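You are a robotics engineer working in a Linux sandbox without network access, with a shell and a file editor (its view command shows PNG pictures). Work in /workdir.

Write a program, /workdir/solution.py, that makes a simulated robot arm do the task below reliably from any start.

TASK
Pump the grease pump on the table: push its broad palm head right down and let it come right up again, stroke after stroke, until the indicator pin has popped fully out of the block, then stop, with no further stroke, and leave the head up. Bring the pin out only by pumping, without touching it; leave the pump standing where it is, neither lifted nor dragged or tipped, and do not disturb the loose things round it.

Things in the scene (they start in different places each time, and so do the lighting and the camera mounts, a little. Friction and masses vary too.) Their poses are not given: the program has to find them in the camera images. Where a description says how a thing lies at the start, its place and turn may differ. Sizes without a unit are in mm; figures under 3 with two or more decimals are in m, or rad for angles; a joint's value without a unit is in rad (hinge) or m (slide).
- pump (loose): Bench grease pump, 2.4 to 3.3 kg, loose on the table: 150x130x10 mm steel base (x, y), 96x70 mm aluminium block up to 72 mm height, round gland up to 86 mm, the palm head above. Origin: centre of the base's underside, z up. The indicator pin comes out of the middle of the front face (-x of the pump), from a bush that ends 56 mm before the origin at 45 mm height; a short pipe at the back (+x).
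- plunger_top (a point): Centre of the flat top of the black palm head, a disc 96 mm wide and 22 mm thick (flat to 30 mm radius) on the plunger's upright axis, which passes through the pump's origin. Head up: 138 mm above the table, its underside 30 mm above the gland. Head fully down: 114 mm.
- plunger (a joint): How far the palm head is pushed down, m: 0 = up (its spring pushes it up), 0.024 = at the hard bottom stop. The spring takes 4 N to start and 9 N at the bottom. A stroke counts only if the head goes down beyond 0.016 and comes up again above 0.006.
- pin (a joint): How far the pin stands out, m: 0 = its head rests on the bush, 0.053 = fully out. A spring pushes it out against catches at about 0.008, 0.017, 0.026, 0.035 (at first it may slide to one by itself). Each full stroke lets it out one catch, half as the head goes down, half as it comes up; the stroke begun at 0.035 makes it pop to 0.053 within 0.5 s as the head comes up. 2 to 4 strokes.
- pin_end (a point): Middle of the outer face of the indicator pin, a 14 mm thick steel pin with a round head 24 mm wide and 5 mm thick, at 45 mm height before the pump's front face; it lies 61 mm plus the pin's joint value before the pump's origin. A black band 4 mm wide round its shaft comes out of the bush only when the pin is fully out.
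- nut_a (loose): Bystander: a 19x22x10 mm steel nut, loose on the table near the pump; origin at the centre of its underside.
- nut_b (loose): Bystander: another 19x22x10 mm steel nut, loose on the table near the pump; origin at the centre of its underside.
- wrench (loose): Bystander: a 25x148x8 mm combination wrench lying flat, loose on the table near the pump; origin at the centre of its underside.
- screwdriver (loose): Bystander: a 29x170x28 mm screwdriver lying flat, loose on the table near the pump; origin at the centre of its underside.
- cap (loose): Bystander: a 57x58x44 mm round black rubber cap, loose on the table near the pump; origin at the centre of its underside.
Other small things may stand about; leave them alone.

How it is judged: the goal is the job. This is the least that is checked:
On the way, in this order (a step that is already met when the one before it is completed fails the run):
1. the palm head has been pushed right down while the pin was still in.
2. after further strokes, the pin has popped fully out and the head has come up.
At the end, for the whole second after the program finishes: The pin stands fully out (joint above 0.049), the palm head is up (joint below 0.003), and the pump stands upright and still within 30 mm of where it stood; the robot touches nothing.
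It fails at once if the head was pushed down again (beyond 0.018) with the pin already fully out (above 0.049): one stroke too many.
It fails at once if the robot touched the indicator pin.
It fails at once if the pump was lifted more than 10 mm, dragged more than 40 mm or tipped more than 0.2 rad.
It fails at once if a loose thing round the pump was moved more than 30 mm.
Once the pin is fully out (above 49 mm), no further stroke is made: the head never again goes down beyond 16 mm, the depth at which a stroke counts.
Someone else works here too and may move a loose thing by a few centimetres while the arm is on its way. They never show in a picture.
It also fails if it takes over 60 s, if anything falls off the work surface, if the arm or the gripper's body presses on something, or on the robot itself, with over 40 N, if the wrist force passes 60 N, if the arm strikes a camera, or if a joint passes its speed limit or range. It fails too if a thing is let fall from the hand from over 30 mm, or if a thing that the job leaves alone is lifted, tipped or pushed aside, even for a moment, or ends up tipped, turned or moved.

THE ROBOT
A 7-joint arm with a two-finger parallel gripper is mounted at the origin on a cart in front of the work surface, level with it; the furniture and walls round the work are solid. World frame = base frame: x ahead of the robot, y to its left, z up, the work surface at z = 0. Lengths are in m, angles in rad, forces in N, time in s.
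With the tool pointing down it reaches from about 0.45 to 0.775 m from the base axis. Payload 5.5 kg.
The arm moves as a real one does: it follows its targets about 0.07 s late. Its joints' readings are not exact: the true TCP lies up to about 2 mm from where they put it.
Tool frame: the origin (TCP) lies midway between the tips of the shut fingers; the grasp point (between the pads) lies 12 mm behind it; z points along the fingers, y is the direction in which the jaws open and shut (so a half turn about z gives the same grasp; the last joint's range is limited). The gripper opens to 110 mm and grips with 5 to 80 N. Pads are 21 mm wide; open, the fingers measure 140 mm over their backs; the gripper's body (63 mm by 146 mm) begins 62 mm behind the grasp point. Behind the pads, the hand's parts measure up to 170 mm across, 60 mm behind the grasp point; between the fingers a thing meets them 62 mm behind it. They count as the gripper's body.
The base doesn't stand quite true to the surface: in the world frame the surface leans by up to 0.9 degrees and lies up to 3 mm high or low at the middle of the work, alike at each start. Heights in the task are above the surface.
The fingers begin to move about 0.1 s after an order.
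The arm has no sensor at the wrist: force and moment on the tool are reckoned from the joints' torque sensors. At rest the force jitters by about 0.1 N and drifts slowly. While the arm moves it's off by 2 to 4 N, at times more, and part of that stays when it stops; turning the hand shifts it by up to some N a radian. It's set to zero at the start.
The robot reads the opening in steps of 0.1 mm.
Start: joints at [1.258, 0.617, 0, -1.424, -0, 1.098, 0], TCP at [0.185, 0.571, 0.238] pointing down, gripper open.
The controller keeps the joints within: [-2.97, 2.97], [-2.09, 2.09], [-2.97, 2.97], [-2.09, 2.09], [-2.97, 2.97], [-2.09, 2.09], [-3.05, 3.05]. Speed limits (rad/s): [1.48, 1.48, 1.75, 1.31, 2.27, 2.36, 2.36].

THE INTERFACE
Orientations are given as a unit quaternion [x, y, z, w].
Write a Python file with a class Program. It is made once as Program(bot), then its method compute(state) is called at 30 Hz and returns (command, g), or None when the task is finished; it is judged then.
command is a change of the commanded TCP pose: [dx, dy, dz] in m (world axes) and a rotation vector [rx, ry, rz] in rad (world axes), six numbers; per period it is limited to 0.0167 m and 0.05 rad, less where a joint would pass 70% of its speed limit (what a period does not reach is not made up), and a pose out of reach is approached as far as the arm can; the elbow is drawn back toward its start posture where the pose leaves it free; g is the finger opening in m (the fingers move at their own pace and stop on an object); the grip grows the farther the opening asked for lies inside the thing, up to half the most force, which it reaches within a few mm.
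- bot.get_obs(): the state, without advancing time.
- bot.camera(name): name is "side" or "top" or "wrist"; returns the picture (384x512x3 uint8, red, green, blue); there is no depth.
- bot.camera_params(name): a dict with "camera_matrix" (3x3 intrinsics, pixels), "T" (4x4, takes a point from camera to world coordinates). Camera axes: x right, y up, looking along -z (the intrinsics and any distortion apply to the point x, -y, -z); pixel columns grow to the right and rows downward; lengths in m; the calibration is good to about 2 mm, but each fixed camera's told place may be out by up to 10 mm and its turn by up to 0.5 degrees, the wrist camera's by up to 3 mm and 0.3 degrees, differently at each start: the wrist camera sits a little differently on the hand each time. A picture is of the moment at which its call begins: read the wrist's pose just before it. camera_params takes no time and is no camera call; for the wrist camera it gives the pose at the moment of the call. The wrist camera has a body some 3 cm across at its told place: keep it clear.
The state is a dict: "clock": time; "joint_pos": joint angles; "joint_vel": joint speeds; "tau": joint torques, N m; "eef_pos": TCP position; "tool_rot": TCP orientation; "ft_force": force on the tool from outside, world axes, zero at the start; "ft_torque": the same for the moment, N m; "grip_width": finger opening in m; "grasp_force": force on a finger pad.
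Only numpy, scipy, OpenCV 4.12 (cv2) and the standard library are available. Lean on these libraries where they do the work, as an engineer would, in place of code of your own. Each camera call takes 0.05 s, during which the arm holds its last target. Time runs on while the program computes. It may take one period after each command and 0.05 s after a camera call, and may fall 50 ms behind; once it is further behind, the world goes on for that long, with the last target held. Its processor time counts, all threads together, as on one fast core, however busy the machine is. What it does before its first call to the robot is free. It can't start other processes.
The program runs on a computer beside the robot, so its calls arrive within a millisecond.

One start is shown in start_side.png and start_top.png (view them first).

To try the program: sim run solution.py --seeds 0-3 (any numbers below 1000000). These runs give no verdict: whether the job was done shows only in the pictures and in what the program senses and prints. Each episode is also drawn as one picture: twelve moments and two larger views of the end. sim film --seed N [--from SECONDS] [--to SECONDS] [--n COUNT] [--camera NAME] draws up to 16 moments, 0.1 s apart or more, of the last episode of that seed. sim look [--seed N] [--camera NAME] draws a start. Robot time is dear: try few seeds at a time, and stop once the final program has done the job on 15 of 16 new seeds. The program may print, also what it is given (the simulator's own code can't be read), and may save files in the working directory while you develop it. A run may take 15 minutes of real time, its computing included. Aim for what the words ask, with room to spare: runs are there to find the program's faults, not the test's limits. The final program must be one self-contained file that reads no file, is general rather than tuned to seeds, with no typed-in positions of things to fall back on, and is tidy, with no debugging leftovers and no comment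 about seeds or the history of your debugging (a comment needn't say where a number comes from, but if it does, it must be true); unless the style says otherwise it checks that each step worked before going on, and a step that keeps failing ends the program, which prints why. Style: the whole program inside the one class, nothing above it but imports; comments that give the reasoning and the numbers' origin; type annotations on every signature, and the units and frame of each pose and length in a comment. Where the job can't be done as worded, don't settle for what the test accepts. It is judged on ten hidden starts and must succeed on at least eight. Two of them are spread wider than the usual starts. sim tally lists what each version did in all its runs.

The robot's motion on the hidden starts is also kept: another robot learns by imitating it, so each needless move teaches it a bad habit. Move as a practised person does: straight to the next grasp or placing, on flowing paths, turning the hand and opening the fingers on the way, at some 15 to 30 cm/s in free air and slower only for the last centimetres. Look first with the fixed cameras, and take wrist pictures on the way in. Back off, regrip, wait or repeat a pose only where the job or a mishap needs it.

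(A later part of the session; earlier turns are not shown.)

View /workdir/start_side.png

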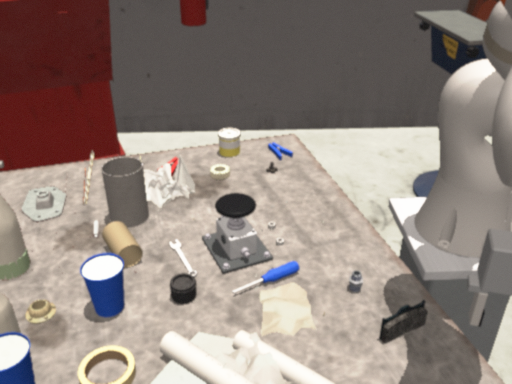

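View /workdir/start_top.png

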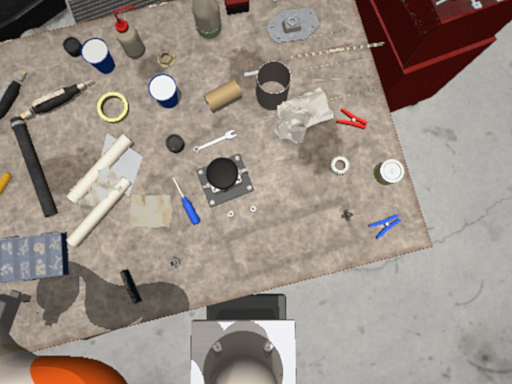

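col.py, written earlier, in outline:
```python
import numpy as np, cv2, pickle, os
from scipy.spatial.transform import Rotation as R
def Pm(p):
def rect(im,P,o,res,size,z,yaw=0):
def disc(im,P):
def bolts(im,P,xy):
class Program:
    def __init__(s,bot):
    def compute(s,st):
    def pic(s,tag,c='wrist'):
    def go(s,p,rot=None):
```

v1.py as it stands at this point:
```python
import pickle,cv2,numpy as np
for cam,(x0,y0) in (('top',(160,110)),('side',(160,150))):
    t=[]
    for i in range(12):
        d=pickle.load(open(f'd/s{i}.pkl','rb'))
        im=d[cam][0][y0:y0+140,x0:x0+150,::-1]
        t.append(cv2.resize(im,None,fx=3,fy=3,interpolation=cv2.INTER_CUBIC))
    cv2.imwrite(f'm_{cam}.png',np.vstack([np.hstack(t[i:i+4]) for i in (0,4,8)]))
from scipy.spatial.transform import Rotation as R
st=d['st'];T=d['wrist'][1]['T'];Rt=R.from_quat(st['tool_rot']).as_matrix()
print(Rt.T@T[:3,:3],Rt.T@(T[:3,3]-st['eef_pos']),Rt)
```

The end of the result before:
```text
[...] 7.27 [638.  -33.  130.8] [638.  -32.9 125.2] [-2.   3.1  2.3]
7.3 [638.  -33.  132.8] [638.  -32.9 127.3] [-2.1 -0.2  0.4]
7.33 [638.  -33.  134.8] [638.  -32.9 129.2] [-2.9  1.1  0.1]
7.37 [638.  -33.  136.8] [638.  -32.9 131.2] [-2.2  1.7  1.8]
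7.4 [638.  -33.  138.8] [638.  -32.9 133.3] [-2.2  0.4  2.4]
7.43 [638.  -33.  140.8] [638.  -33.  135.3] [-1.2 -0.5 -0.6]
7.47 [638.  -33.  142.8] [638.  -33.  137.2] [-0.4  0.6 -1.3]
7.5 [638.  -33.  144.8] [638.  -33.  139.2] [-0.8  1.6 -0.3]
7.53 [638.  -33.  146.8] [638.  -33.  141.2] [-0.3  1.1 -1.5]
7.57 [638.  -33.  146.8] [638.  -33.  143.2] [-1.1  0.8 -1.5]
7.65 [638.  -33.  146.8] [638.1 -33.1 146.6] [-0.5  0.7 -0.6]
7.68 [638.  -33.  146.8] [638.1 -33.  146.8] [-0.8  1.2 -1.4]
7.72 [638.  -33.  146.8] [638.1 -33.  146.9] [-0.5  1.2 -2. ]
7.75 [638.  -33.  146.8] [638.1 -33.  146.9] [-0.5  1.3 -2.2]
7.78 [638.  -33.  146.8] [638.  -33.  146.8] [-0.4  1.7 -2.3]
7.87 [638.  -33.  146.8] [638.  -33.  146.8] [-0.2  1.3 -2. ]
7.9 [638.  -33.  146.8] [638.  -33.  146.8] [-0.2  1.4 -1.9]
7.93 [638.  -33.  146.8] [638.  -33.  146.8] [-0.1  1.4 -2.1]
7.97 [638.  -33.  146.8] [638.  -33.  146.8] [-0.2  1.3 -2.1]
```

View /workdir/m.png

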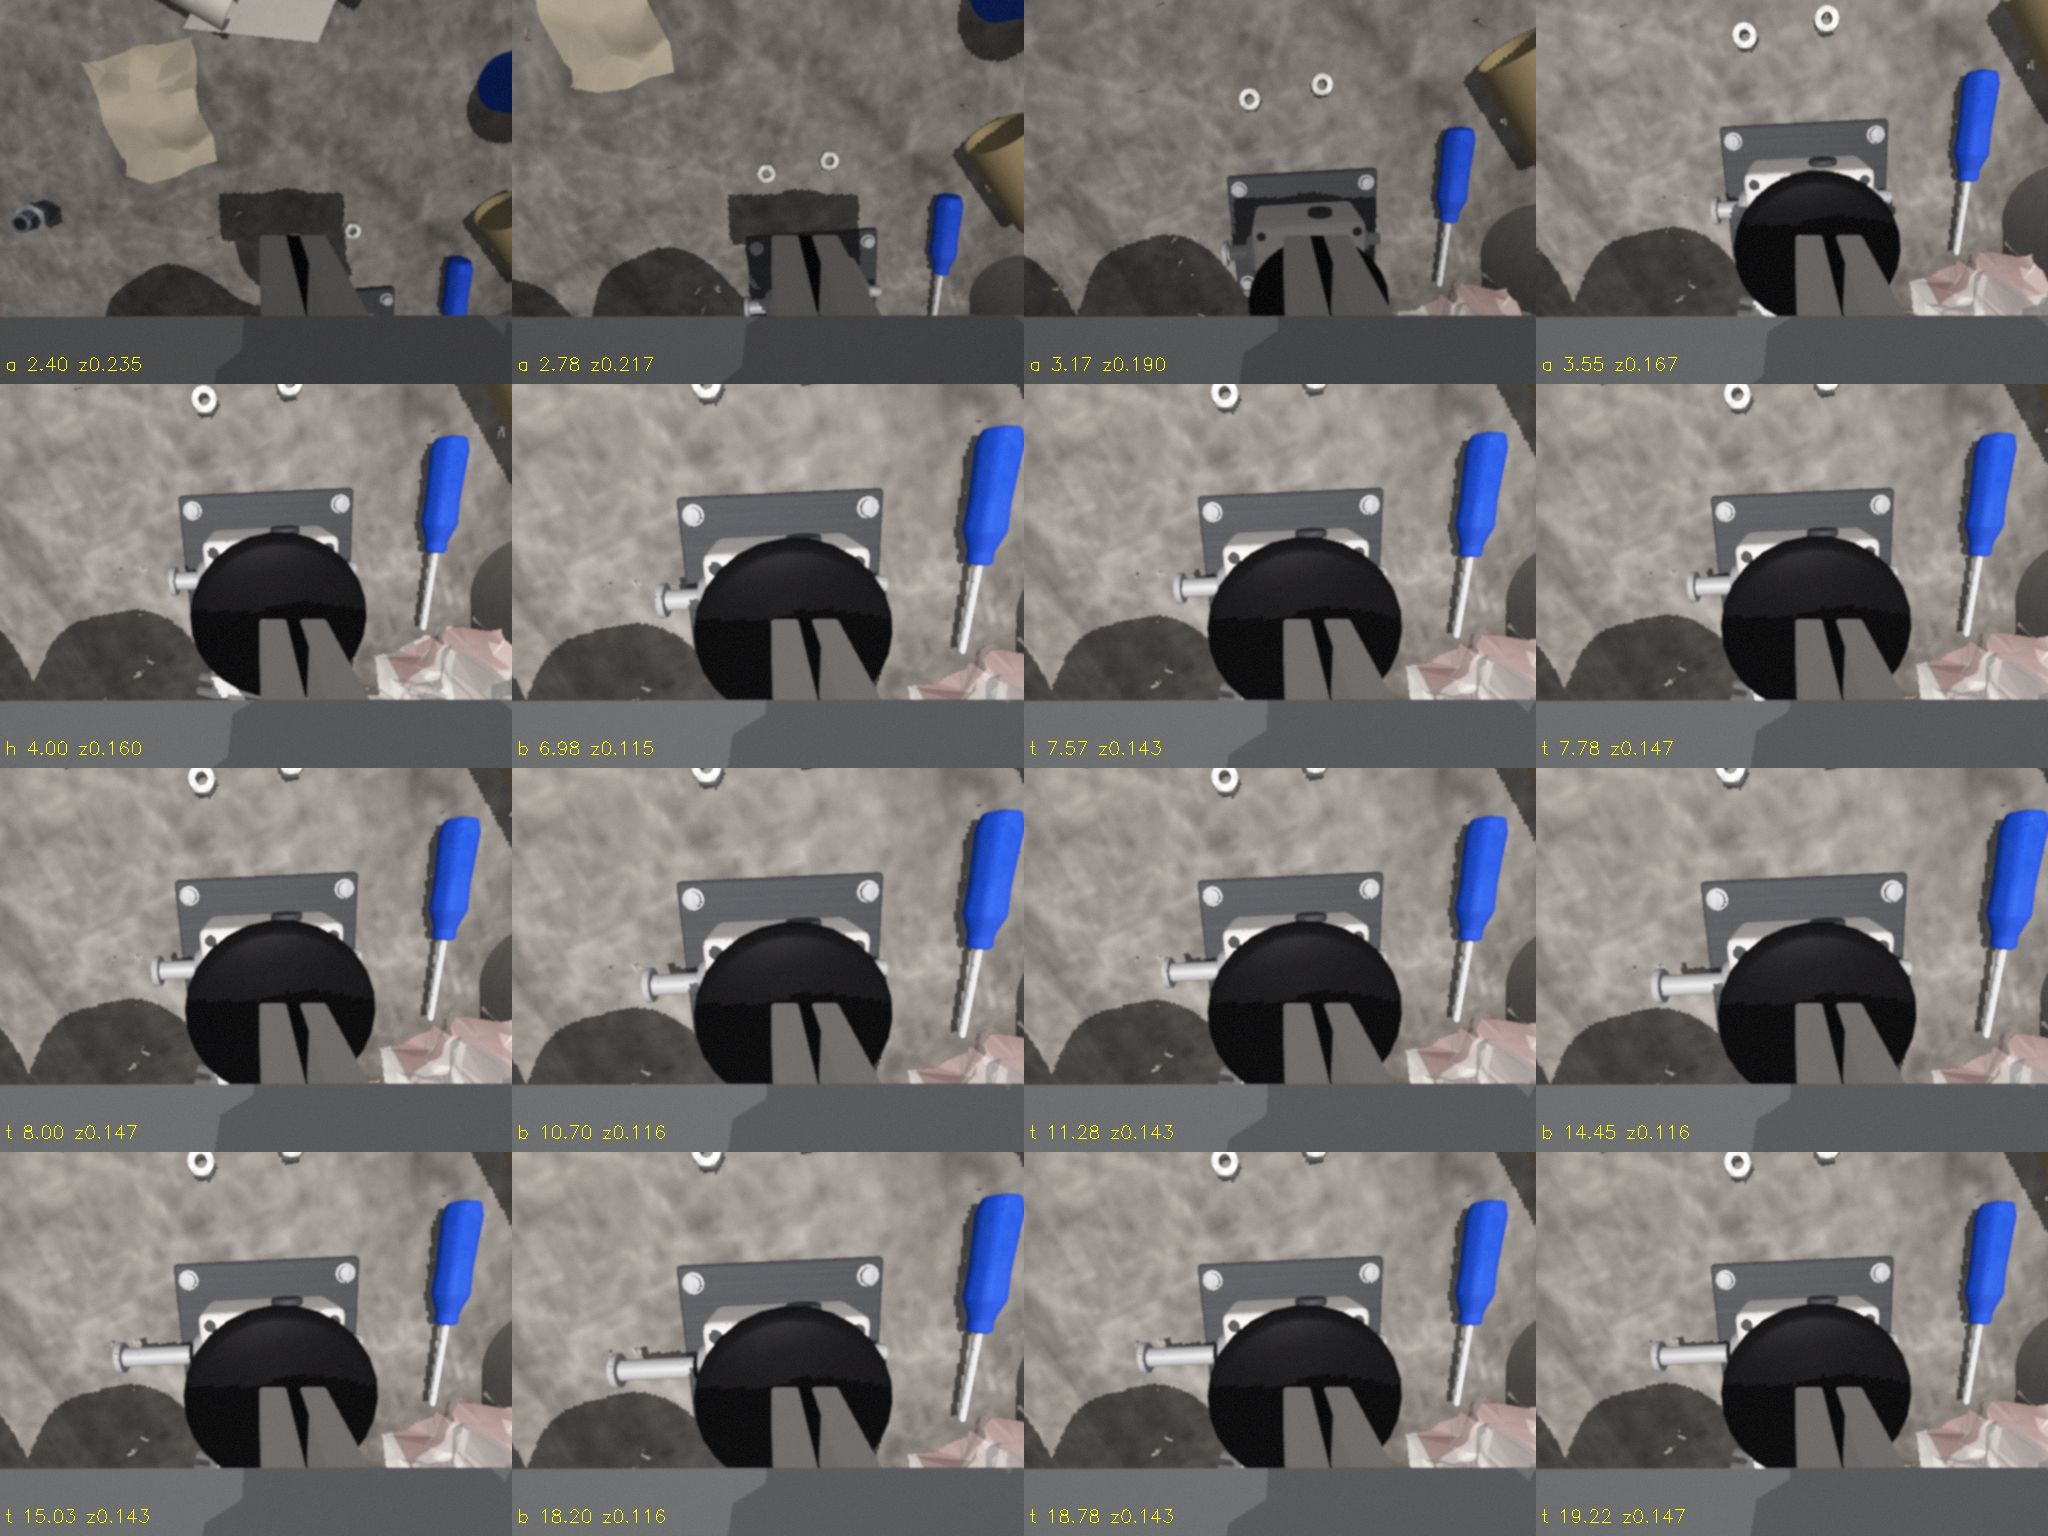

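```bash
cd /workdir; cat > v4.py <<'E'
import pickle,cv2,numpy as np,sys
from col import *
log,pics,xy,yaw=pickle.load(open('d/c0.pkl','rb'))
w=[p for p in pics if p[1]=='wrist']
t=[]
for i,z in ((6,.0155),(6,.1285),(6,.0465),(13,.0465),(14,.0465),(16,.0465)):
    p=w[i];c,s=np.cos(yaw),np.sin(yaw);o=xy+np.array([[c,-s],[s,c]])@[-.14,-.1]
    t.append(rect(p[2],Pm(p[3]),o,.00033333,(840,600),z,yaw)[:,:,::-1])
cv2.imwrite('m.png',np.vstack([np.hstack(t[i:i+2]) for i in (0,2,4)]))
cv2.imwrite('m2.png',cv2.resize(w[6][2][:,:,::-1],None,fx=2,fy=2))
E
python3 v4.py
```

View /workdir/m.png

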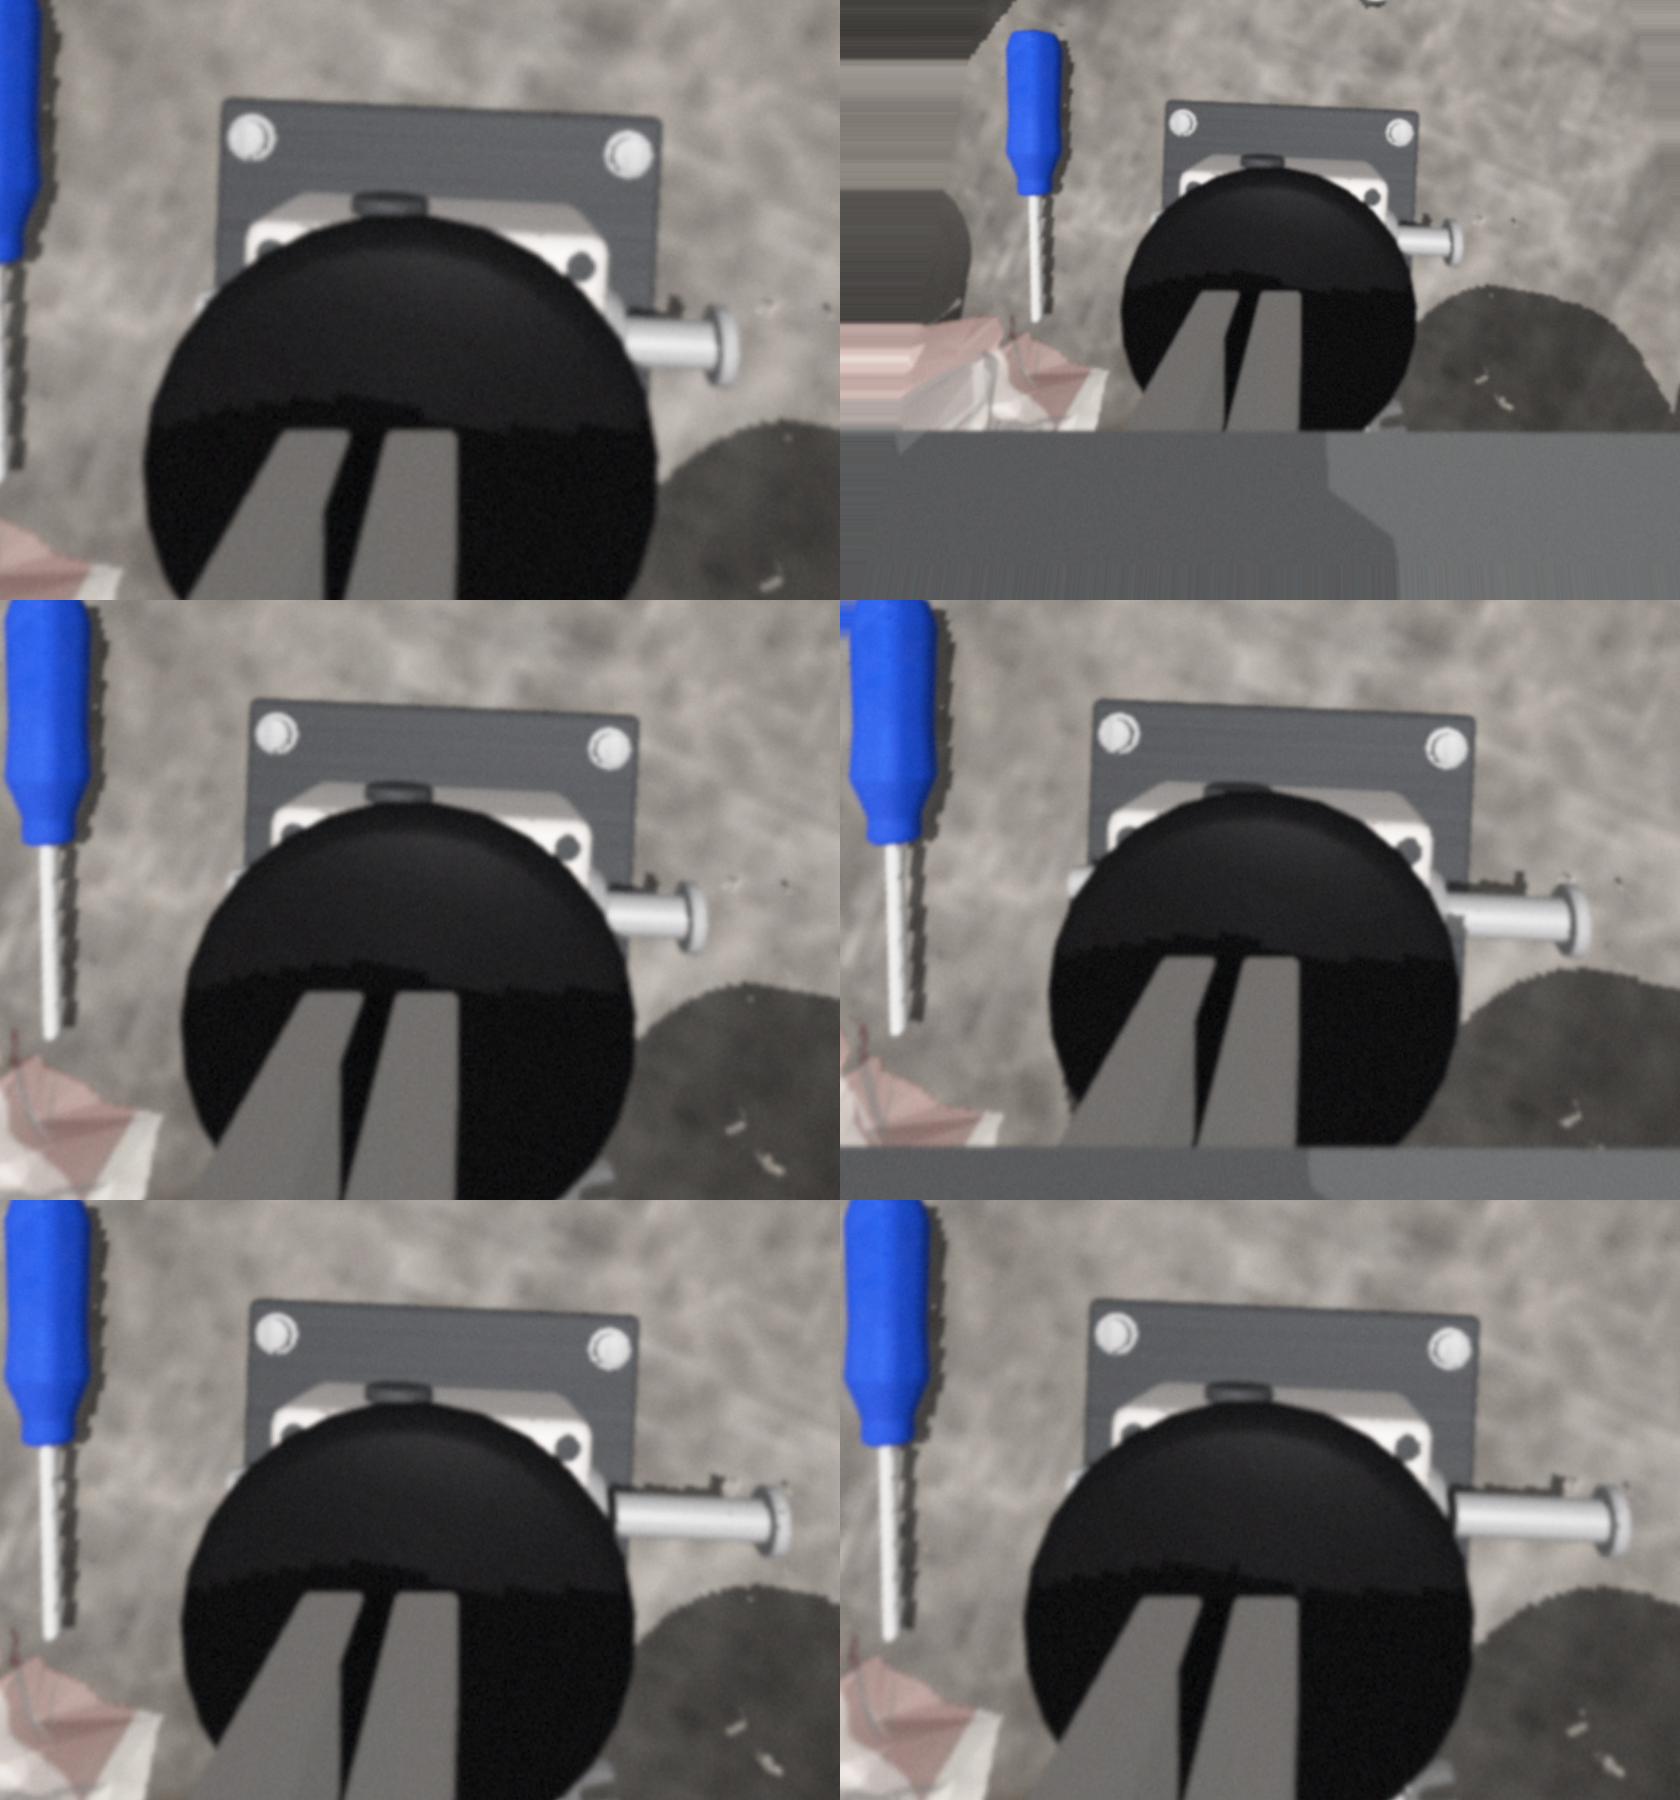

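```bash
cd /workdir; cat > solution.py <<'E'
from typing import Any, Generator, Optional

import cv2
import numpy as np
from scipy.spatial.transform import Rotation


class Program:
    """Pump the grease pump with the shut fingertips until its indicator pin has popped out.

    The fixed cameras find the pump. On the way in the hand turns so that the wrist camera
    looks across the pump's long axis: both ends then show beside the palm head, so it need
    not be known beforehand which of them carries the pin. Every stroke goes down until the
    bottom stop is felt and up until the fingers are clear, and there the pin is read.

    Units are m, rad, s and N. "World" is the robot's base frame. A pump pose is (x, y, yaw)
    in the world, its yaw known up to a half turn; the "pump frame" has x along that yaw and
    z up from the table. A hand pose is the TCP's (x, y, z, turn) in the world, with the tool
    pointing down and the turn counted about z from the start.
    """

    Command = tuple[np.ndarray, float]  # change of TCP pose (world; m, rad), opening (m)
    Motion = Generator[Command, None, None]
    View = tuple[np.ndarray, np.ndarray]  # log brightness, 3x4 projection world (m) -> pixel

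    DT = 1 / 30  # s, control period

    # The pump, from the task's description (pump frame, m).
    HEAD_TOP = 0.138
    HEAD_RADIUS = 0.048
    STROKE = 0.024
    SPRING_RATE = (9.0 - 4.0) / STROKE  # N/m
    PLATE_HALF = (0.075, 0.065)
    PIN_HEIGHT = 0.045
    PIN_RADIUS = 0.007
    PIN_HEAD_RADIUS = 0.012
    PIN_HEAD_THICKNESS = 0.005
    PIN_ENDS = 0.061 + np.array([0.008, 0.017, 0.026, 0.035, 0.053])  # four catches, then out
    OUT = 4  # index of "fully out" in PIN_ENDS
    POP_TIME = 0.6  # s, the 0.5 s the pop may take and a little more
    # The pump, as measured in pictures (pump frame, m).
    RIM_HEIGHT = 0.129  # where the palm head is widest
    BOLT = (0.063, 0.053)  # the four bright bolts on the plate
    BOLT_HEIGHT = 0.013

    # Free motion.
    TRAVEL_SPEED = 0.28  # m/s
    TURN_SPEED = 1.1  # rad/s, under the limit of 0.05 rad a period
    ACCELERATION = 0.6  # m/s^2
    INNER_RADIUS = 0.48  # m from the base axis; the reach begins at 0.45
    SWOOP = 0.16  # m, the last stretch of the way, in which the path bends down to the vertical
    # Table height (3 mm), its lean (about 3 mm) and the TCP (2 mm) add up to the doubt about
    # the head's height; the hand is slow and feeling for it from 6 mm above that.
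    HEIGHT_DOUBT = 0.008  # m
    GATE = HEAD_TOP + HEIGHT_DOUBT + 0.006  # m, world z
    CLEARANCE = 0.005  # m, fingertips above the head between strokes
    RETREAT = 0.035  # m, fingertips above the head at the end

    # Pressing. The arm meets the stop with some 25 N/mm (measured) and lags by 0.07 s, so
    # at creeping speed the force overshoots by about 10 N.
    TOUCH_SPEED = 0.04  # m/s
    STROKE_SPEED = 0.08  # m/s
    CREEP_SPEED = 0.006  # m/s
    STOP_FORCE = 13.0  # N: the spring's 9 N and the 4 N the reading may be off
    GUARD_FORCE = 18.0  # N: more than spring, damping and reading error can explain
    MAX_STROKES = 6  # four at most are needed; two more in case one did not count

    def __init__(self, bot: Any) -> None:
        self.bot = bot
        self.state: dict[str, Any] = {}
        self.hand = np.zeros(4)  # commanded hand pose
        self.pump = np.zeros(3)  # pump pose
        self.table = 0.0  # m, world z of the table under the pump; known once the head is felt
        self.force_zero = 0.0  # N, vertical force reading while going down in free air
        self.script = self.run()

    def compute(self, state: dict[str, Any]) -> Optional[Command]:
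        self.state = state
        return next(self.script, None)

    # ------------------------------------------------------------------ the job

    def run(self) -> Motion:
        self.hand[:3] = self.state["eef_pos"]
        try:
            self.find_pump()
            yield from self.approach()
            yield from self.pump_until_out()
        except RuntimeError as reason:
            print(f"Giving up: {reason}")
        # Whatever happened, leave the head free.
        if self.hand[2] < self.table + self.HEAD_TOP + self.RETREAT - 0.001:
            yield from self.rise(self.RETREAT)

    def pump_until_out(self) -> Motion:
        """Make strokes, reading the pin after each, and stop as soon as it is out.

        belief[end, catch] is the picture evidence for the pin being on that end of the pump
        at that catch. It moves on one catch with each stroke, so that all pictures decide
        together and one poor picture causes neither a stroke too many nor one too few.
        """
        belief = np.full((2, len(self.PIN_ENDS)), -np.inf)
        belief[:, :3] = self.first_reading[:, :3]  # 2 to 4 strokes are needed
        for stroke in range(1, self.MAX_STROKES + 1):
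            if stroke == 1:
                yield from self.feel_for_head()
                yield from self.press(self.TOUCH_SPEED, doubt=0.0015)
            else:
                yield from self.press(0.0, doubt=0.0)
            expected = belief - self.MISSED_STROKE
            expected[:, 1:] = np.maximum(expected[:, 1:], belief[:, :-1])
            last = self.lead_of_out(expected) > 0
            yield from self.rise(self.RETREAT if last else self.CLEARANCE)

            # Go on at once only if the pin is plainly still in; otherwise give it time to pop.
            deadline = self.state["clock"] + self.POP_TIME
            while True:
                view = self.look("wrist")
                late = self.state["clock"] >= deadline
                seen = self.track_pump(view)
                reading = self.read_pin(view)
                belief = expected + reading
                head_up = seen and self.head_is_up(view)
                popped = min(self.lead_of_out(reading), self.lead_of_out(belief)) > self.SURE
                still_in = not last and self.lead_of_out(belief) < -self.SURE
                if late or (head_up and (popped or still_in)):
                    break
                yield from self.hold(0.15)
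            if not seen:
                raise RuntimeError("the wrist camera has lost the pump")
            if not head_up:
                raise RuntimeError("the palm head does not come up")
            if self.lead_of_out(belief) > 0:
                how = "seen" if popped else "by the count of catches, not plainly seen,"
                print(f"The pin is {how} fully out after {stroke} strokes.")
                return
        raise RuntimeError(f"the pin is not out after {self.MAX_STROKES} strokes")

    MISSED_STROKE = 1.0
    SURE = 0.25

    def lead_of_out(self, evidence: np.ndarray) -> float:
        """By how much the evidence favours 'fully out' over the best of the catches."""
        return float(evidence[:, self.OUT].max() - evidence[:, :self.OUT].max())

    # ------------------------------------------------------------------ motion

    def move_to(self, hand: np.ndarray) -> Command:
        """One period's command toward a hand pose, fingers shut.

        The step is kept within the controller's limits so that self.hand stays its target.
        """
        step = hand - self.hand
        step[:3] *= min(1.0, 0.016 / (np.linalg.norm(step[:3]) + 1e-12))
        step[3] = np.clip(step[3], -0.045, 0.045)
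        self.hand = self.hand + step
        return np.array([*step[:3], 0.0, 0.0, step[3]]), 0.0

    def hold(self, duration: float) -> Motion:
        for _ in range(round(duration / self.DT)):
            yield self.move_to(self.hand)

    def plan_path(self, turn: float) -> tuple[np.ndarray, np.ndarray]:
        """Hand poses from here to the gate above the head, and the way (m) left from each."""
        start, goal = self.hand[:2], self.pump[:2]
        share = 1 - np.linspace(1, 0, 400) ** 2  # dense at the end, where the path is steep
        xy = start + np.outer(share, goal - start)
        # A straight line, bowed outward just enough to stay within reach.
        middle = (start + goal) / 2
        bow = np.outer(4 * share * (1 - share), middle / np.linalg.norm(middle))
        inner = min(self.INNER_RADIUS, np.linalg.norm(goal) - 0.01)
        for size in np.arange(0.0, 0.4, 0.005):
            if np.linalg.norm(xy + size * bow, axis=1).min() >= inner:
                break
        xy += size * bow
        # Level at the start height, above everything on the table; then a quarter ellipse.
        away = np.minimum(np.linalg.norm(xy - goal, axis=1) / self.SWOOP, 1.0)
        z = self.GATE + (self.hand[2] - self.GATE) * np.sqrt(1 - (1 - away) ** 2)
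        path = np.column_stack([xy, z, turn * share])
        steps = np.linalg.norm(np.diff(path[:, :3], axis=0), axis=1)
        return path, np.append(np.cumsum(steps[::-1])[::-1], 0.0)

    def approach(self) -> Motion:
        """Fly to the gate above the head in one move, steering by wrist pictures at the end."""
        # The camera sits on the tool's -x side. Of the two ways to put it across the pump,
        # take the one that shares the turning between the hand and the last joint, which
        # keeps that joint well inside its range.
        side = Rotation.from_quat(self.state["tool_rot"]).apply([-1.0, 0.0, 0.0])
        heading = np.arctan2(side[1], side[0])  # rad, world
        swing = np.arctan2(self.pump[1], self.pump[0]) - np.arctan2(self.hand[1], self.hand[0])
        turn = swing / 2 + self.wrap_half(self.pump[2] + np.pi / 2 - heading - swing / 2)
        path, way = self.plan_path(turn)
        planned = self.pump.copy()
        flat_way = np.linalg.norm(planned[:2] - self.hand[:2])
        turning = max(abs(turn), abs(turn - swing))
        top_speed = min(self.TRAVEL_SPEED, self.TURN_SPEED * flat_way / turning)

        # Way left (m) at each picture. The first is early enough to follow a pump that was
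        # moved; the last checks the aim with the hand all but over the head.
        pictures = [0.13, 0.075, 0.025]
        left, speed, seen, misses = way[0], 0.0, False, 0
        shift, shift_rate = np.zeros(3), np.zeros(3)  # correction to the plan, as a pump pose
        while left > 0:
            if pictures and left <= pictures[0]:
                view = self.look("wrist")
                seen = self.track_pump(view)
                if seen or len(pictures) > 1:
                    pictures.pop(0)
                else:
                    misses += 1
                    if misses > 3:
                        raise RuntimeError("the wrist camera does not find the pump")
                    if misses > 1:
                        self.find_pump()
                if not pictures:
                    self.first_reading = self.read_pin(view)
            # Blend corrections in through a critically damped filter (9 rad/s).
            error = self.pump - planned - shift
            shift_rate += (81 * error - 18 * shift_rate) * self.DT
            shift += shift_rate * self.DT
            # Slow down evenly to touching speed; stop short while the aim is unchecked or off.
            braking = self.ACCELERATION / 2
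            wanted = np.sqrt(self.TOUCH_SPEED ** 2 + 2 * braking * max(left - 0.008, 0.0))
            if misses and pictures or np.linalg.norm(error[:2]) > 0.008:
                wanted = min(wanted, np.sqrt(2 * self.ACCELERATION * max(left - 0.008, 0.0)))
            speed = min(speed + self.ACCELERATION * self.DT, top_speed, wanted)
            left -= speed * self.DT
            pose = np.array([np.interp(-left, -way, column) for column in path.T])
            pose[2] += min(left, 0.0)
            yield self.move_to(pose + [shift[0], shift[1], 0.0, shift[2]])
        if np.linalg.norm(self.state["eef_pos"][:2] - self.pump[:2]) > 0.025:
            raise RuntimeError("the arm does not reach the middle of the palm head")

    def step_down(self, speed: float) -> Command:
        """One period's descent at speed (m/s); while clear of the head, centre on it."""
        pose = self.hand - [0.0, 0.0, speed * self.DT, 0.0]
        if self.hand[2] > self.table + self.HEAD_TOP + 0.002:
            off = self.pump[:2] - pose[:2]
            if np.linalg.norm(off) > 0.003:
                pose[:2] += 0.2 * off
        return self.move_to(pose)

    def feel_for_head(self) -> Motion:
        """Go down at an even speed into the stroke and work out where the head was met.

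        A single reading is too noisy for the spring's 4 N preload, so a step followed by the
        spring's ramp is fitted to all readings, and trusted once six of them lie past it.
        """
        heights, forces = [], []  # m (world z), N
        while self.hand[2] > self.HEAD_TOP - self.HEIGHT_DOUBT - 0.014:
            heights.append(self.state["eef_pos"][2])
            forces.append(self.state["ft_force"][2])
            if forces[-1] - forces[0] > self.GUARD_FORCE:
                raise RuntimeError("met something hard where the palm head should give way")
            z, f = np.array(heights), np.array(forces)
            fits = []
            for k in range(3, len(z)):
                top = (z[k - 1] + z[k]) / 2
                free, pressed = f[:k], f[k:] - self.SPRING_RATE * (top - z[k:])
                if top < self.HEAD_TOP + self.HEIGHT_DOUBT + 0.001:
                    misfit = free.var() * free.size + pressed.var() * pressed.size
                    fits.append((misfit, top, free.mean(), pressed.mean(), pressed.size))
            if fits:
                _, top, zero, preload, count = min(fits)
                if count >= 6 and preload - zero > 3.0:
                    self.table, self.force_zero = top - self.HEAD_TOP, zero
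                    return
            yield self.step_down(self.TOUCH_SPEED)
        raise RuntimeError("felt no palm head under the fingers")

    def press(self, speed: float, doubt: float) -> Motion:
        """Push down, from the present speed (m/s), until the bottom stop is felt.

        The hand slows to a creep `doubt` (m) above where the stop is expected.
        """
        stop = self.table + self.HEAD_TOP - self.STROKE  # m, world z
        while True:
            z = self.state["eef_pos"][2]
            force = self.state["ft_force"][2] - self.force_zero
            if force > (self.STOP_FORCE if z < stop + 0.002 else self.GUARD_FORCE):
                break
            if z < stop - 0.007:
                raise RuntimeError("felt no bottom stop")
            room = max(self.hand[2] - stop - doubt, 0.0)
            speed = min(speed + self.ACCELERATION * self.DT, self.STROKE_SPEED,
                        self.CREEP_SPEED + min(np.sqrt(0.5 * room), 12.0 * room))
            yield self.step_down(speed)
        if z > stop + 0.005:
            raise RuntimeError("the palm head jams before it is right down")
        # The stop is the sharper of the two height marks. Dropping the part of the command
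        # that the arm has not yet followed keeps the force from rising further.
        self.table = z + self.STROKE - self.HEAD_TOP
        yield self.move_to(np.array([*self.hand[:2], z + 0.0005, self.hand[3]]))

    def rise(self, gap: float) -> Motion:
        """Lift the fingertips smoothly to gap (m) above the raised head."""
        start = self.hand.copy()
        lift = self.table + self.HEAD_TOP + gap - start[2]
        # Peak acceleration of this cubic is 6 * lift / duration^2.
        count = max(1, round(np.sqrt(6 * abs(lift) / self.ACCELERATION) / self.DT))
        for share in np.arange(1, count + 1) / count:
            yield self.move_to(start + [0.0, 0.0, lift * share ** 2 * (3 - 2 * share), 0.0])

    @staticmethod
    def wrap_half(angle: float) -> float:
        """The angle (rad) modulo a half turn, within +-pi/2."""
        return (angle + np.pi / 2) % np.pi - np.pi / 2

    # ------------------------------------------------------------------ vision

    def look(self, camera: str) -> View:
        """Take a picture. In log brightness a contrast is the same in light and in shadow."""
        params = self.bot.camera_params(camera)
        grey = cv2.cvtColor(self.bot.camera(camera).astype(np.float32), cv2.COLOR_RGB2GRAY)
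        flip = np.diag([1.0, -1.0, -1.0])
        return np.log(grey + 15), params["camera_matrix"] @ flip @ np.linalg.inv(params["T"])[:3]

    def rectify(self, view: View, centre: np.ndarray, height: float, half: int,
                cell: float) -> np.ndarray:
        """Map of the level plane at height (m above the table) round centre (world x, y).

        Columns run along world x, rows along y, `half` cells of size cell (m) each way.
        """
        plane = np.array([[cell, 0, centre[0] - half * cell], [0, cell, centre[1] - half * cell],
                          [0, 0, self.table + height], [0, 0, 1]])
        return cv2.warpPerspective(view[0], view[1] @ plane, (2 * half + 1, 2 * half + 1),
                                   flags=cv2.INTER_LINEAR | cv2.WARP_INVERSE_MAP,
                                   borderMode=cv2.BORDER_REPLICATE)

    @staticmethod
    def edges(image: np.ndarray, soft: float) -> np.ndarray:
        """Gradient (along columns, rows) whose length saturates at 1 beyond `soft` per cell."""
        gx = cv2.Sobel(image, cv2.CV_32F, 1, 0, scale=1 / 8)
        gy = cv2.Sobel(image, cv2.CV_32F, 0, 1, scale=1 / 8)
        length = np.sqrt(gx * gx + gy * gy + soft * soft)
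        return cv2.merge([gx / length, gy / length])

    @staticmethod
    def sample(image: np.ndarray, cells: np.ndarray) -> np.ndarray:
        """Interpolate the image at cells[..., (column, row)]."""
        grid = cells.reshape(-1, cells.shape[-2], 2).astype(np.float32)
        values = cv2.remap(image, grid, None, cv2.INTER_LINEAR)
        return values.reshape(cells.shape[:-1] + image.shape[2:])

    def find_pump(self) -> None:
        """Find the pump anywhere in reach with the fixed cameras.

        Candidates are evenly dark discs of the head's size at the head's height in both
        pictures; the plate and its bolts under the disc tell it from cans and caps.
        """
        top, side = self.look("top"), self.look("side")
        centre, half, cell = np.array([0.45, 0.0]), 170, 0.004  # covers the reach ahead
        radius = np.hypot(*np.mgrid[-16:17, -16:17]) * cell
        inside = (radius < self.HEAD_RADIUS - 0.005).astype(np.float32)
        around = (abs(radius - self.HEAD_RADIUS - 0.010) < 0.005).astype(np.float32)
        discs = []
        for view in (top, side):
            plane = self.rectify(view, centre, self.RIM_HEIGHT, half, cell)
            mean = cv2.filter2D(plane, -1, inside / inside.sum())
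            spread = cv2.filter2D(plane * plane, -1, inside / inside.sum()) - mean * mean
            discs.append(cv2.filter2D(plane, -1, around / around.sum()) - mean
                         - 2 * np.sqrt(np.maximum(spread, 0)))
        # The two cameras' told poses can put the head some 30 mm apart.
        score = discs[0] + np.maximum(cv2.dilate(discs[1], np.ones((17, 17), np.uint8)), 0)
        y, x = np.mgrid[-half:half + 1, -half:half + 1] * cell + centre[::-1, None, None]
        score[abs(np.hypot(x, y) - 0.61) > 0.22] = -np.inf  # the reach and 6 cm to spare
        found = []
        for _ in range(3):
            peak = np.unravel_index(score.argmax(), score.shape)
            xy = np.array([x[peak], y[peak]])
            pose, fit = self.fit_plate(top, xy, slack=0.008)
            found.append((fit + 0.3 * score[peak], fit, pose))
            score[np.hypot(x - xy[0], y - xy[1]) < self.HEAD_RADIUS] = -np.inf
        _, fit, pose = max(found, key=lambda candidate: candidate[0])
        if fit < self.PLATE_FIT:
            raise RuntimeError("the fixed cameras do not show the pump")
        self.set_pump(pose)

    PLATE_FIT = 0.25
    RIM_FIT = 0.3

    def set_pump(self, pose: np.ndarray) -> None:
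        """Adopt a pump pose, keeping the ends of the pump named as before."""
        self.pump = np.array([*pose[:2], self.pump[2] + self.wrap_half(pose[2] - self.pump[2])])

    def track_pump(self, view: View) -> bool:
        """Update the pump's pose from a wrist picture; False if it does not show it well."""
        xy, rim = self.fit_rim(view, self.RIM_HEIGHT, slack=0.08)
        pose, plate = self.fit_plate(view, xy, slack=0.006)
        seen = rim > self.RIM_FIT and plate > self.PLATE_FIT
        if seen:
            self.set_pump(pose)
        return seen

    def fit_rim(self, view: View, height: float, slack: float) -> tuple[np.ndarray, float]:
        """Centre (world x, y) of the head's outline at height (m), within slack (m) of the
        pump, and the share of that circle which is an edge with the dark side inward."""
        cell, ring = 0.0015, 36
        half = ring + round(slack / cell)
        gradient = self.edges(self.rectify(view, self.pump[:2], height, half, cell), 0.06)
        offset = np.mgrid[-ring:ring + 1, -ring:ring + 1][::-1] * cell
        radius = np.hypot(*offset) + 1e-9
        weight = np.exp(-0.5 * ((radius - self.HEAD_RADIUS) / 0.001) ** 2)
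        kernel = cv2.merge(list((offset / radius * weight / weight.sum()).astype(np.float32)))
        _, fit, _, peak = cv2.minMaxLoc(cv2.matchTemplate(gradient, kernel, cv2.TM_CCORR))
        return self.pump[:2] + (np.array(peak) + ring - half) * cell, fit

    def fit_plate(self, view: View, centre: np.ndarray, slack: float) -> tuple[np.ndarray, float]:
        """Pump pose within slack (m) of centre (world x, y) that best explains the plate's
        outline and its bolts, and the share of these (0 to 1) that is seen."""
        cell, half = 0.0015, 80
        plane = self.rectify(view, centre, self.BOLT_HEIGHT, half, cell)
        gradient = self.edges(cv2.GaussianBlur(plane, (0, 0), 1.0), 0.04)
        spots = cv2.GaussianBlur(plane, (0, 0), 2.2) - cv2.GaussianBlur(plane, (0, 0), 5.0)
        spots = np.tanh(np.maximum(spots, 0) / 0.25)
        # Points of the pump frame as complex numbers x + iy, so that turning is a product.
        (px, py), along = self.PLATE_HALF, np.array([-0.85, -0.5, 0.5, 0.85])
        outline = np.concatenate([px + 1j * py * along, px * along + 1j * py])
        normal = np.repeat([1, 1j], along.size)
        outline, normal = np.append(outline, -outline), np.append(normal, -normal)
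        bolts = np.array([1, 1, -1, -1]) * self.BOLT[0] + np.array([1j, -1j, 1j, -1j]) * self.BOLT[1]
        points = np.append(bolts, outline)

        best = np.zeros(3)  # offset from centre (m), yaw (rad)
        for reach, step, yaws in ((slack, 0.002, np.radians(np.arange(0, 180, 2.0))),
                                  (0.0015, 0.0005, np.radians(np.arange(-2, 2.1, 0.4)))):
            offsets = np.arange(-reach, reach + step / 2, step)
            poses = best + np.stack(np.meshgrid(offsets, offsets, yaws), -1).reshape(-1, 3)
            turn = np.exp(1j * poses[:, 2:])
            at = (poses[:, :1] + 1j * poses[:, 1:2] + turn * points) / cell
            cells = np.stack([at.real, at.imag], -1) + half
            slope, outward = self.sample(gradient, cells[:, 4:]), turn * normal
            across = slope[..., 0] * outward.real + slope[..., 1] * outward.imag
            fit = (self.sample(spots, cells[:, :4]).mean(1) + across.mean(1)) / 2
            best = poses[fit.argmax()]
        return best + [*centre, 0.0], float(fit.max())

    def head_is_up(self, view: View) -> bool:
        """A head that stayed down looks smaller: 24 mm is a sixth of its camera distance."""
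        drops = np.arange(-0.004, self.STROKE + 0.001, 0.004)
        fits = [self.fit_rim(view, self.RIM_HEIGHT - drop, slack=0.008)[1] for drop in drops]
        return bool(drops[np.argmax(fits)] < 0.006)

    def read_pin(self, view: View) -> np.ndarray:
        """Evidence [end of the pump, catch] for the pin's head standing there."""
        return np.stack([[profile[abs(self.LENGTHS - end) < 0.0031].max() for end in self.PIN_ENDS]
                         for profile in self.pin_profiles(view)])

    LENGTHS = np.arange(0.064, 0.1201, 0.0005)

    def pin_profiles(self, view: View) -> np.ndarray:
        image, projection = view
        gradient = self.edges(image, 0.03)
        eye = -np.linalg.solve(projection[:, :3], projection[:, 3])  # camera centre, world
        angle = np.radians(np.arange(-70, 71, 10))
        inner = self.PIN_HEAD_THICKNESS
        back = np.repeat([0.0, inner, inner], angle.size)
        angle = np.concatenate([angle, angle, angle + np.pi])
        out = []
        for yaw in (self.pump[2], self.pump[2] + np.pi):
            frame = np.eye(4)
            frame[:3, :3] = Rotation.from_euler("z", yaw).as_matrix()
            frame[:3, 3] = [*self.pump[:2], self.table + self.PIN_HEIGHT]
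            cam = frame[:3, :3].T @ (eye - frame[:3, 3])
            a = angle + np.arctan2(cam[1], cam[2])
            P = projection @ frame
            def pts(a):
                x, y = np.broadcast_arrays(self.LENGTHS[None, :, None] - back,
                    np.array([-.002, 0, .002])[:, None, None] + self.PIN_HEAD_RADIUS * np.sin(a))
                return np.stack([x, y, 0 * x + self.PIN_HEAD_RADIUS * np.cos(a)], -1)
            def proj(p):
                q = p @ P[:, :3].T + P[:, 3]
                return q[..., :2] / q[..., 2:]
            p = pts(a); uv = proj(p); t = proj(pts(a + .01)) - uv
            t /= np.linalg.norm(t, axis=-1, keepdims=True)
            g = self.sample(gradient, uv)
            e = abs(g[..., 0] * t[..., 1] - g[..., 1] * t[..., 0]) - abs((g * t).sum(-1))
            hit = p + (cam - p) * ((self.RIM_HEIGHT - self.PIN_HEIGHT - p[..., 2:]) / (cam[2] - p[..., 2:]))
            vis = np.hypot(hit[..., 0], hit[..., 1]) > self.HEAD_RADIUS + .003
            out.append(((e - .15) * vis).mean(-1).max(0) * 2)
        return np.array(out)
E
cat > mkdev.py <<'E'
s=open('solution.py').read()
s+='''

import pickle, os, time
Base=Program
class Spy:
    def __init__(s,bot,pics): s.b=bot;s.pics=pics
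    def camera_params(s,c): return s.b.camera_params(c)
    def get_obs(s): return s.b.get_obs()
    def camera(s,c):
        p=s.b.camera_params(c);st=s.b.get_obs();im=s.b.camera(c);s.pics.append([c,im,p,st,None]);return im
class Program(Base):
    def __init__(s,bot):
        s.pics=[];s.log=[];Base.__init__(s,Spy(bot,s.pics));s.n=len([f for f in os.listdir('/workdir/d') if f.startswith('r')])
        np.set_printoptions(precision=2,suppress=True,linewidth=200)
    def track_pump(s,v):
        o=s.pump.copy();r=Base.track_pump(s,v);s.pics[-1][4]=(o,s.pump.copy(),s.table)
        d=s.pump-o
        if not r or np.linalg.norm(d[:2])>.003: print('  t%.2f seen'%s.state['clock'],r,'d',d*[1e3,1e3,57.3])
        return r
    def read_pin(s,v):
        r=Base.read_pin(s,v);print('  t%.2f pin'%s.state['clock'],r[0],r[1],'table %.1f'%(s.table*1e3));return r
    def compute(s,st):
        t=time.process_time();r=Base.compute(s,st);s.log.append((st,s.hand.copy(),time.process_time()-t))
        if r is None:
            print('rec',s.n,'pump',s.pump,'maxcpu %.3f'%max(l[2] for l in s.log[1:]),'first %.3f'%s.log[0][2])
            pickle.dump((s.log,s.pics),open(f'/workdir/d/r{s.n}.pkl','wb'))
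        return r
'''
open('dev.py','w').write(s)
E
cat > off.py <<'E'
import pickle,numpy as np,time,cv2
from solution import Program
np.set_printoptions(precision=3,suppress=True,linewidth=200)
class B:
    def __init__(s,d):s.d=d
    def camera(s,c):return s.d[c][0]
    def camera_params(s,c):return s.d[c][1]
def view(im,p): return Program(B({'w':(im,p)})).look('w')
if __name__=='__main__':
  for i in range(12):
    p=Program(B(pickle.load(open(f'd/s{i}.pkl','rb'))));f=p.fit_plate;fs=[]
    p.fit_plate=lambda *a,**k:(fs.append(f(*a,**k)),fs[-1])[1]
    t=time.time();p.find_pump();print(i,p.pump*[1,1,57.3],np.array([x[1] for x in fs]),round(time.time()-t,3))
  log,pics,xy,yaw=pickle.load(open('d/c0.pkl','rb'))
  p.pump=np.r_[xy,yaw];p.table=.0015
  for q in pics:
    if q[1]!='wrist':continue
    t=time.time();v=view(q[2],q[3]);s=p.track_pump(v);t1=time.time();r=p.read_pin(v);t2=time.time();h=p.head_is_up(v);t3=time.time()
    xy,rim=p.fit_rim(v,p.RIM_HEIGHT,.08);pr=p.pin_profiles(v)
    print(q[0],s,h,p.pump*[1e3,1e3,57.3],xy*1e3,round(rim,2),round(p.fit_plate(v,xy,.006)[1],2),r.round(1).ravel(),p.LENGTHS[pr[0].argmax()].round(4),np.diff([t,t1,t2,t3]))
E
python3 off.py
```

```text
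0 [ 0.639 -0.034 -8.001] [0.792 0.19  0.22 ] 0.169
1 [ 0.56   0.    10.001] [0.763 0.228 0.084] 0.142
2 [ 0.536 -0.234 56.404] [0.816 0.214 0.267] 0.129
3 [  0.589  -0.221 -29.602] [0.691 0.205 0.246] 0.12
4 [ 0.608 -0.029 70.405] [0.871 0.303 0.248] 0.135
5 [  0.652  -0.138 -58.004] [0.623 0.216 0.239] 0.128
6 [  0.602  -0.063 -79.606] [0.835 0.185 0.061] 0.13
7 [  0.569  -0.06  -47.203] [0.837 0.2   0.266] 0.133
8 [ 0.581 -0.129  7.601] [0.784 0.195 0.232] 0.122
9 [ 0.495  0.132 -1.6  ] [0.773 0.263 0.198] 0.125
10 [ 0.565 -0.024  4.8  ] [0.829 0.213 0.066] 0.129
11 [ 0.561 -0.164 75.206] [0.752 0.148 0.148] 0.117
a False False [638.    -33.    170.013] [677.  30.] 0.11 0.21 [-0.2 -0.2 -0.1 -0.2 -0.2 -0.2 -0.2 -0.2 -0.2 -0.1] 0.086 [0.017 0.01  0.017]
a False True [638.    -33.    170.013] [629.   46.5] 0.23 0.31 [-0.1 -0.5  0.3 -0.1 -0.3 -0.  -0.2 -0.3 -0.1  0.3] 0.083 [0.017 0.009 0.016]
a True True [635.     7.   132.01] [632.  13.] 0.41 0.27 [-0.1 -0.5 -0.1 -0.4 -0.2  0.   0.   0.  -0.1 -0.3] 0.066 [0.014 0.008 0.016]
a True True [633.    -32.5   172.413] [634.5 -35.5] 0.7 0.54 [-0.1  0.3  0.1  0.  -0.1  0.  -0.1 -0.3 -0.2 -0.1] 0.0785 [0.012 0.007 0.015]
h True True [633.    -31.5   171.613] [634.5 -36. ] 0.76 0.53 [-0.1  0.3  0.1  0.  -0.1  0.1 -0.1 -0.3 -0.2  0. ] 0.078 [0.012 0.011 0.022]
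b False False [633.    -31.5   171.613] [631.5 -12. ] 0.26 0.38 [-0.   0.1  0.2 -0.  -0.3  0.   0.1 -0.3 -0.2  0.2] 0.082 [0.013 0.009 0.017]
t True True [633.    -33.    172.813] [634.5 -36. ] 0.7 0.52 [-0.3 -0.5  0.5  0.2 -0.1  0.1 -0.  -0.2 -0.2  0.1] 0.087 [0.015 0.009 0.017]
t True True [632.5   -32.5   171.613] [634.  -35.5] 0.69 0.52 [-0.3 -0.4  0.5  0.1 -0.1  0.  -0.1 -0.2 -0.2  0. ] 0.0865 [0.016 0.01  0.018]
t True True [633.    -32.    171.613] [634.5 -36.5] 0.7 0.52 [-0.3 -0.4  0.5  0.2 -0.2  0.  -0.  -0.2 -0.2  0. ] 0.087 [0.014 0.009 0.017]
b False False [633.    -32.    171.613] [627.   -6.5] 0.25 0.34 [-0.3 -0.6  0.  -0.  -0.3  0.   0.  -0.3 -0.2  0.2] 0.091 [0.013 0.008 0.016]
t True True [633.    -32.5   171.613] [634.5 -35.5] 0.68 0.51 [-0.3 -0.8 -0.2  0.3 -0.2  0.  -0.1 -0.2 -0.2  0.1] 0.096 [0.013 0.009 0.017]
t True True [633.    -33.    172.413] [634.5 -36. ] 0.71 0.54 [-0.3 -0.8 -0.3  0.4 -0.2  0.  -0.1 -0.2 -0.2  0.1] 0.0965 [0.013 0.008 0.016]
t True True [633.    -31.5   171.613] [634.5 -36. ] 0.72 0.51 [-0.3 -0.8 -0.2  0.2 -0.2  0.  -0.  -0.2 -0.2  0.1] 0.096 [0.012 0.007 0.015]
b False False [633.    -31.5   171.613] [630. -12.] 0.25 0.36 [-0.2 -0.8 -0.7 -0.  -0.1  0.   0.1 -0.2 -0.2  0.1] 0.1 [0.012 0.008 0.016]
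t True True [633.5   -32.5   172.013] [635.  -35.5] 0.66 0.53 [-0.3 -0.8 -1.  -0.7  0.6  0.   0.  -0.2 -0.2  0.2] 0.114 [0.014 0.008 0.016]
t True True [633.    -32.5   172.013] [634.5 -35.5] 0.69 0.52 [-0.3 -0.8 -1.  -0.7  0.7  0.  -0.  -0.3 -0.2  0.1] 0.1135 [0.013 0.008 0.015]
t True True [633.    -33.    172.813] [634.5 -36. ] 0.71 0.53 [-0.3 -0.8 -1.  -0.7  0.7  0.  -0.1 -0.2 -0.2  0.1] 0.1135 [0.013 0.009 0.016]
b False False [633.    -33.    172.813] [630.  -13.5] 0.23 0.39 [-0.3 -0.7 -0.8 -0.8  0.6  0.   0.  -0.3 -0.2  0.2] 0.113 [0.011 0.007 0.014]
t True True [633.5   -32.    172.813] [635.  -36.5] 0.68 0.56 [-0.2 -0.8 -1.  -0.7  0.6  0.   0.  -0.2 -0.2  0.1] 0.114 [0.013 0.01  0.017]
t True True [635.    -32.    173.213] [635.  -36.5] 0.7 0.53 [-0.3 -0.9 -1.1 -0.8  0.6  0.  -0.  -0.2 -0.2  0.4] 0.1155 [0.013 0.008 0.014]
t True True [633.    -33.    172.013] [634.5 -36. ] 0.71 0.52 [-0.3 -0.8 -1.  -0.6  0.7  0.1 -0.1 -0.3 -0.2  0.1] 0.1135 [0.014 0.008 0.016]
```

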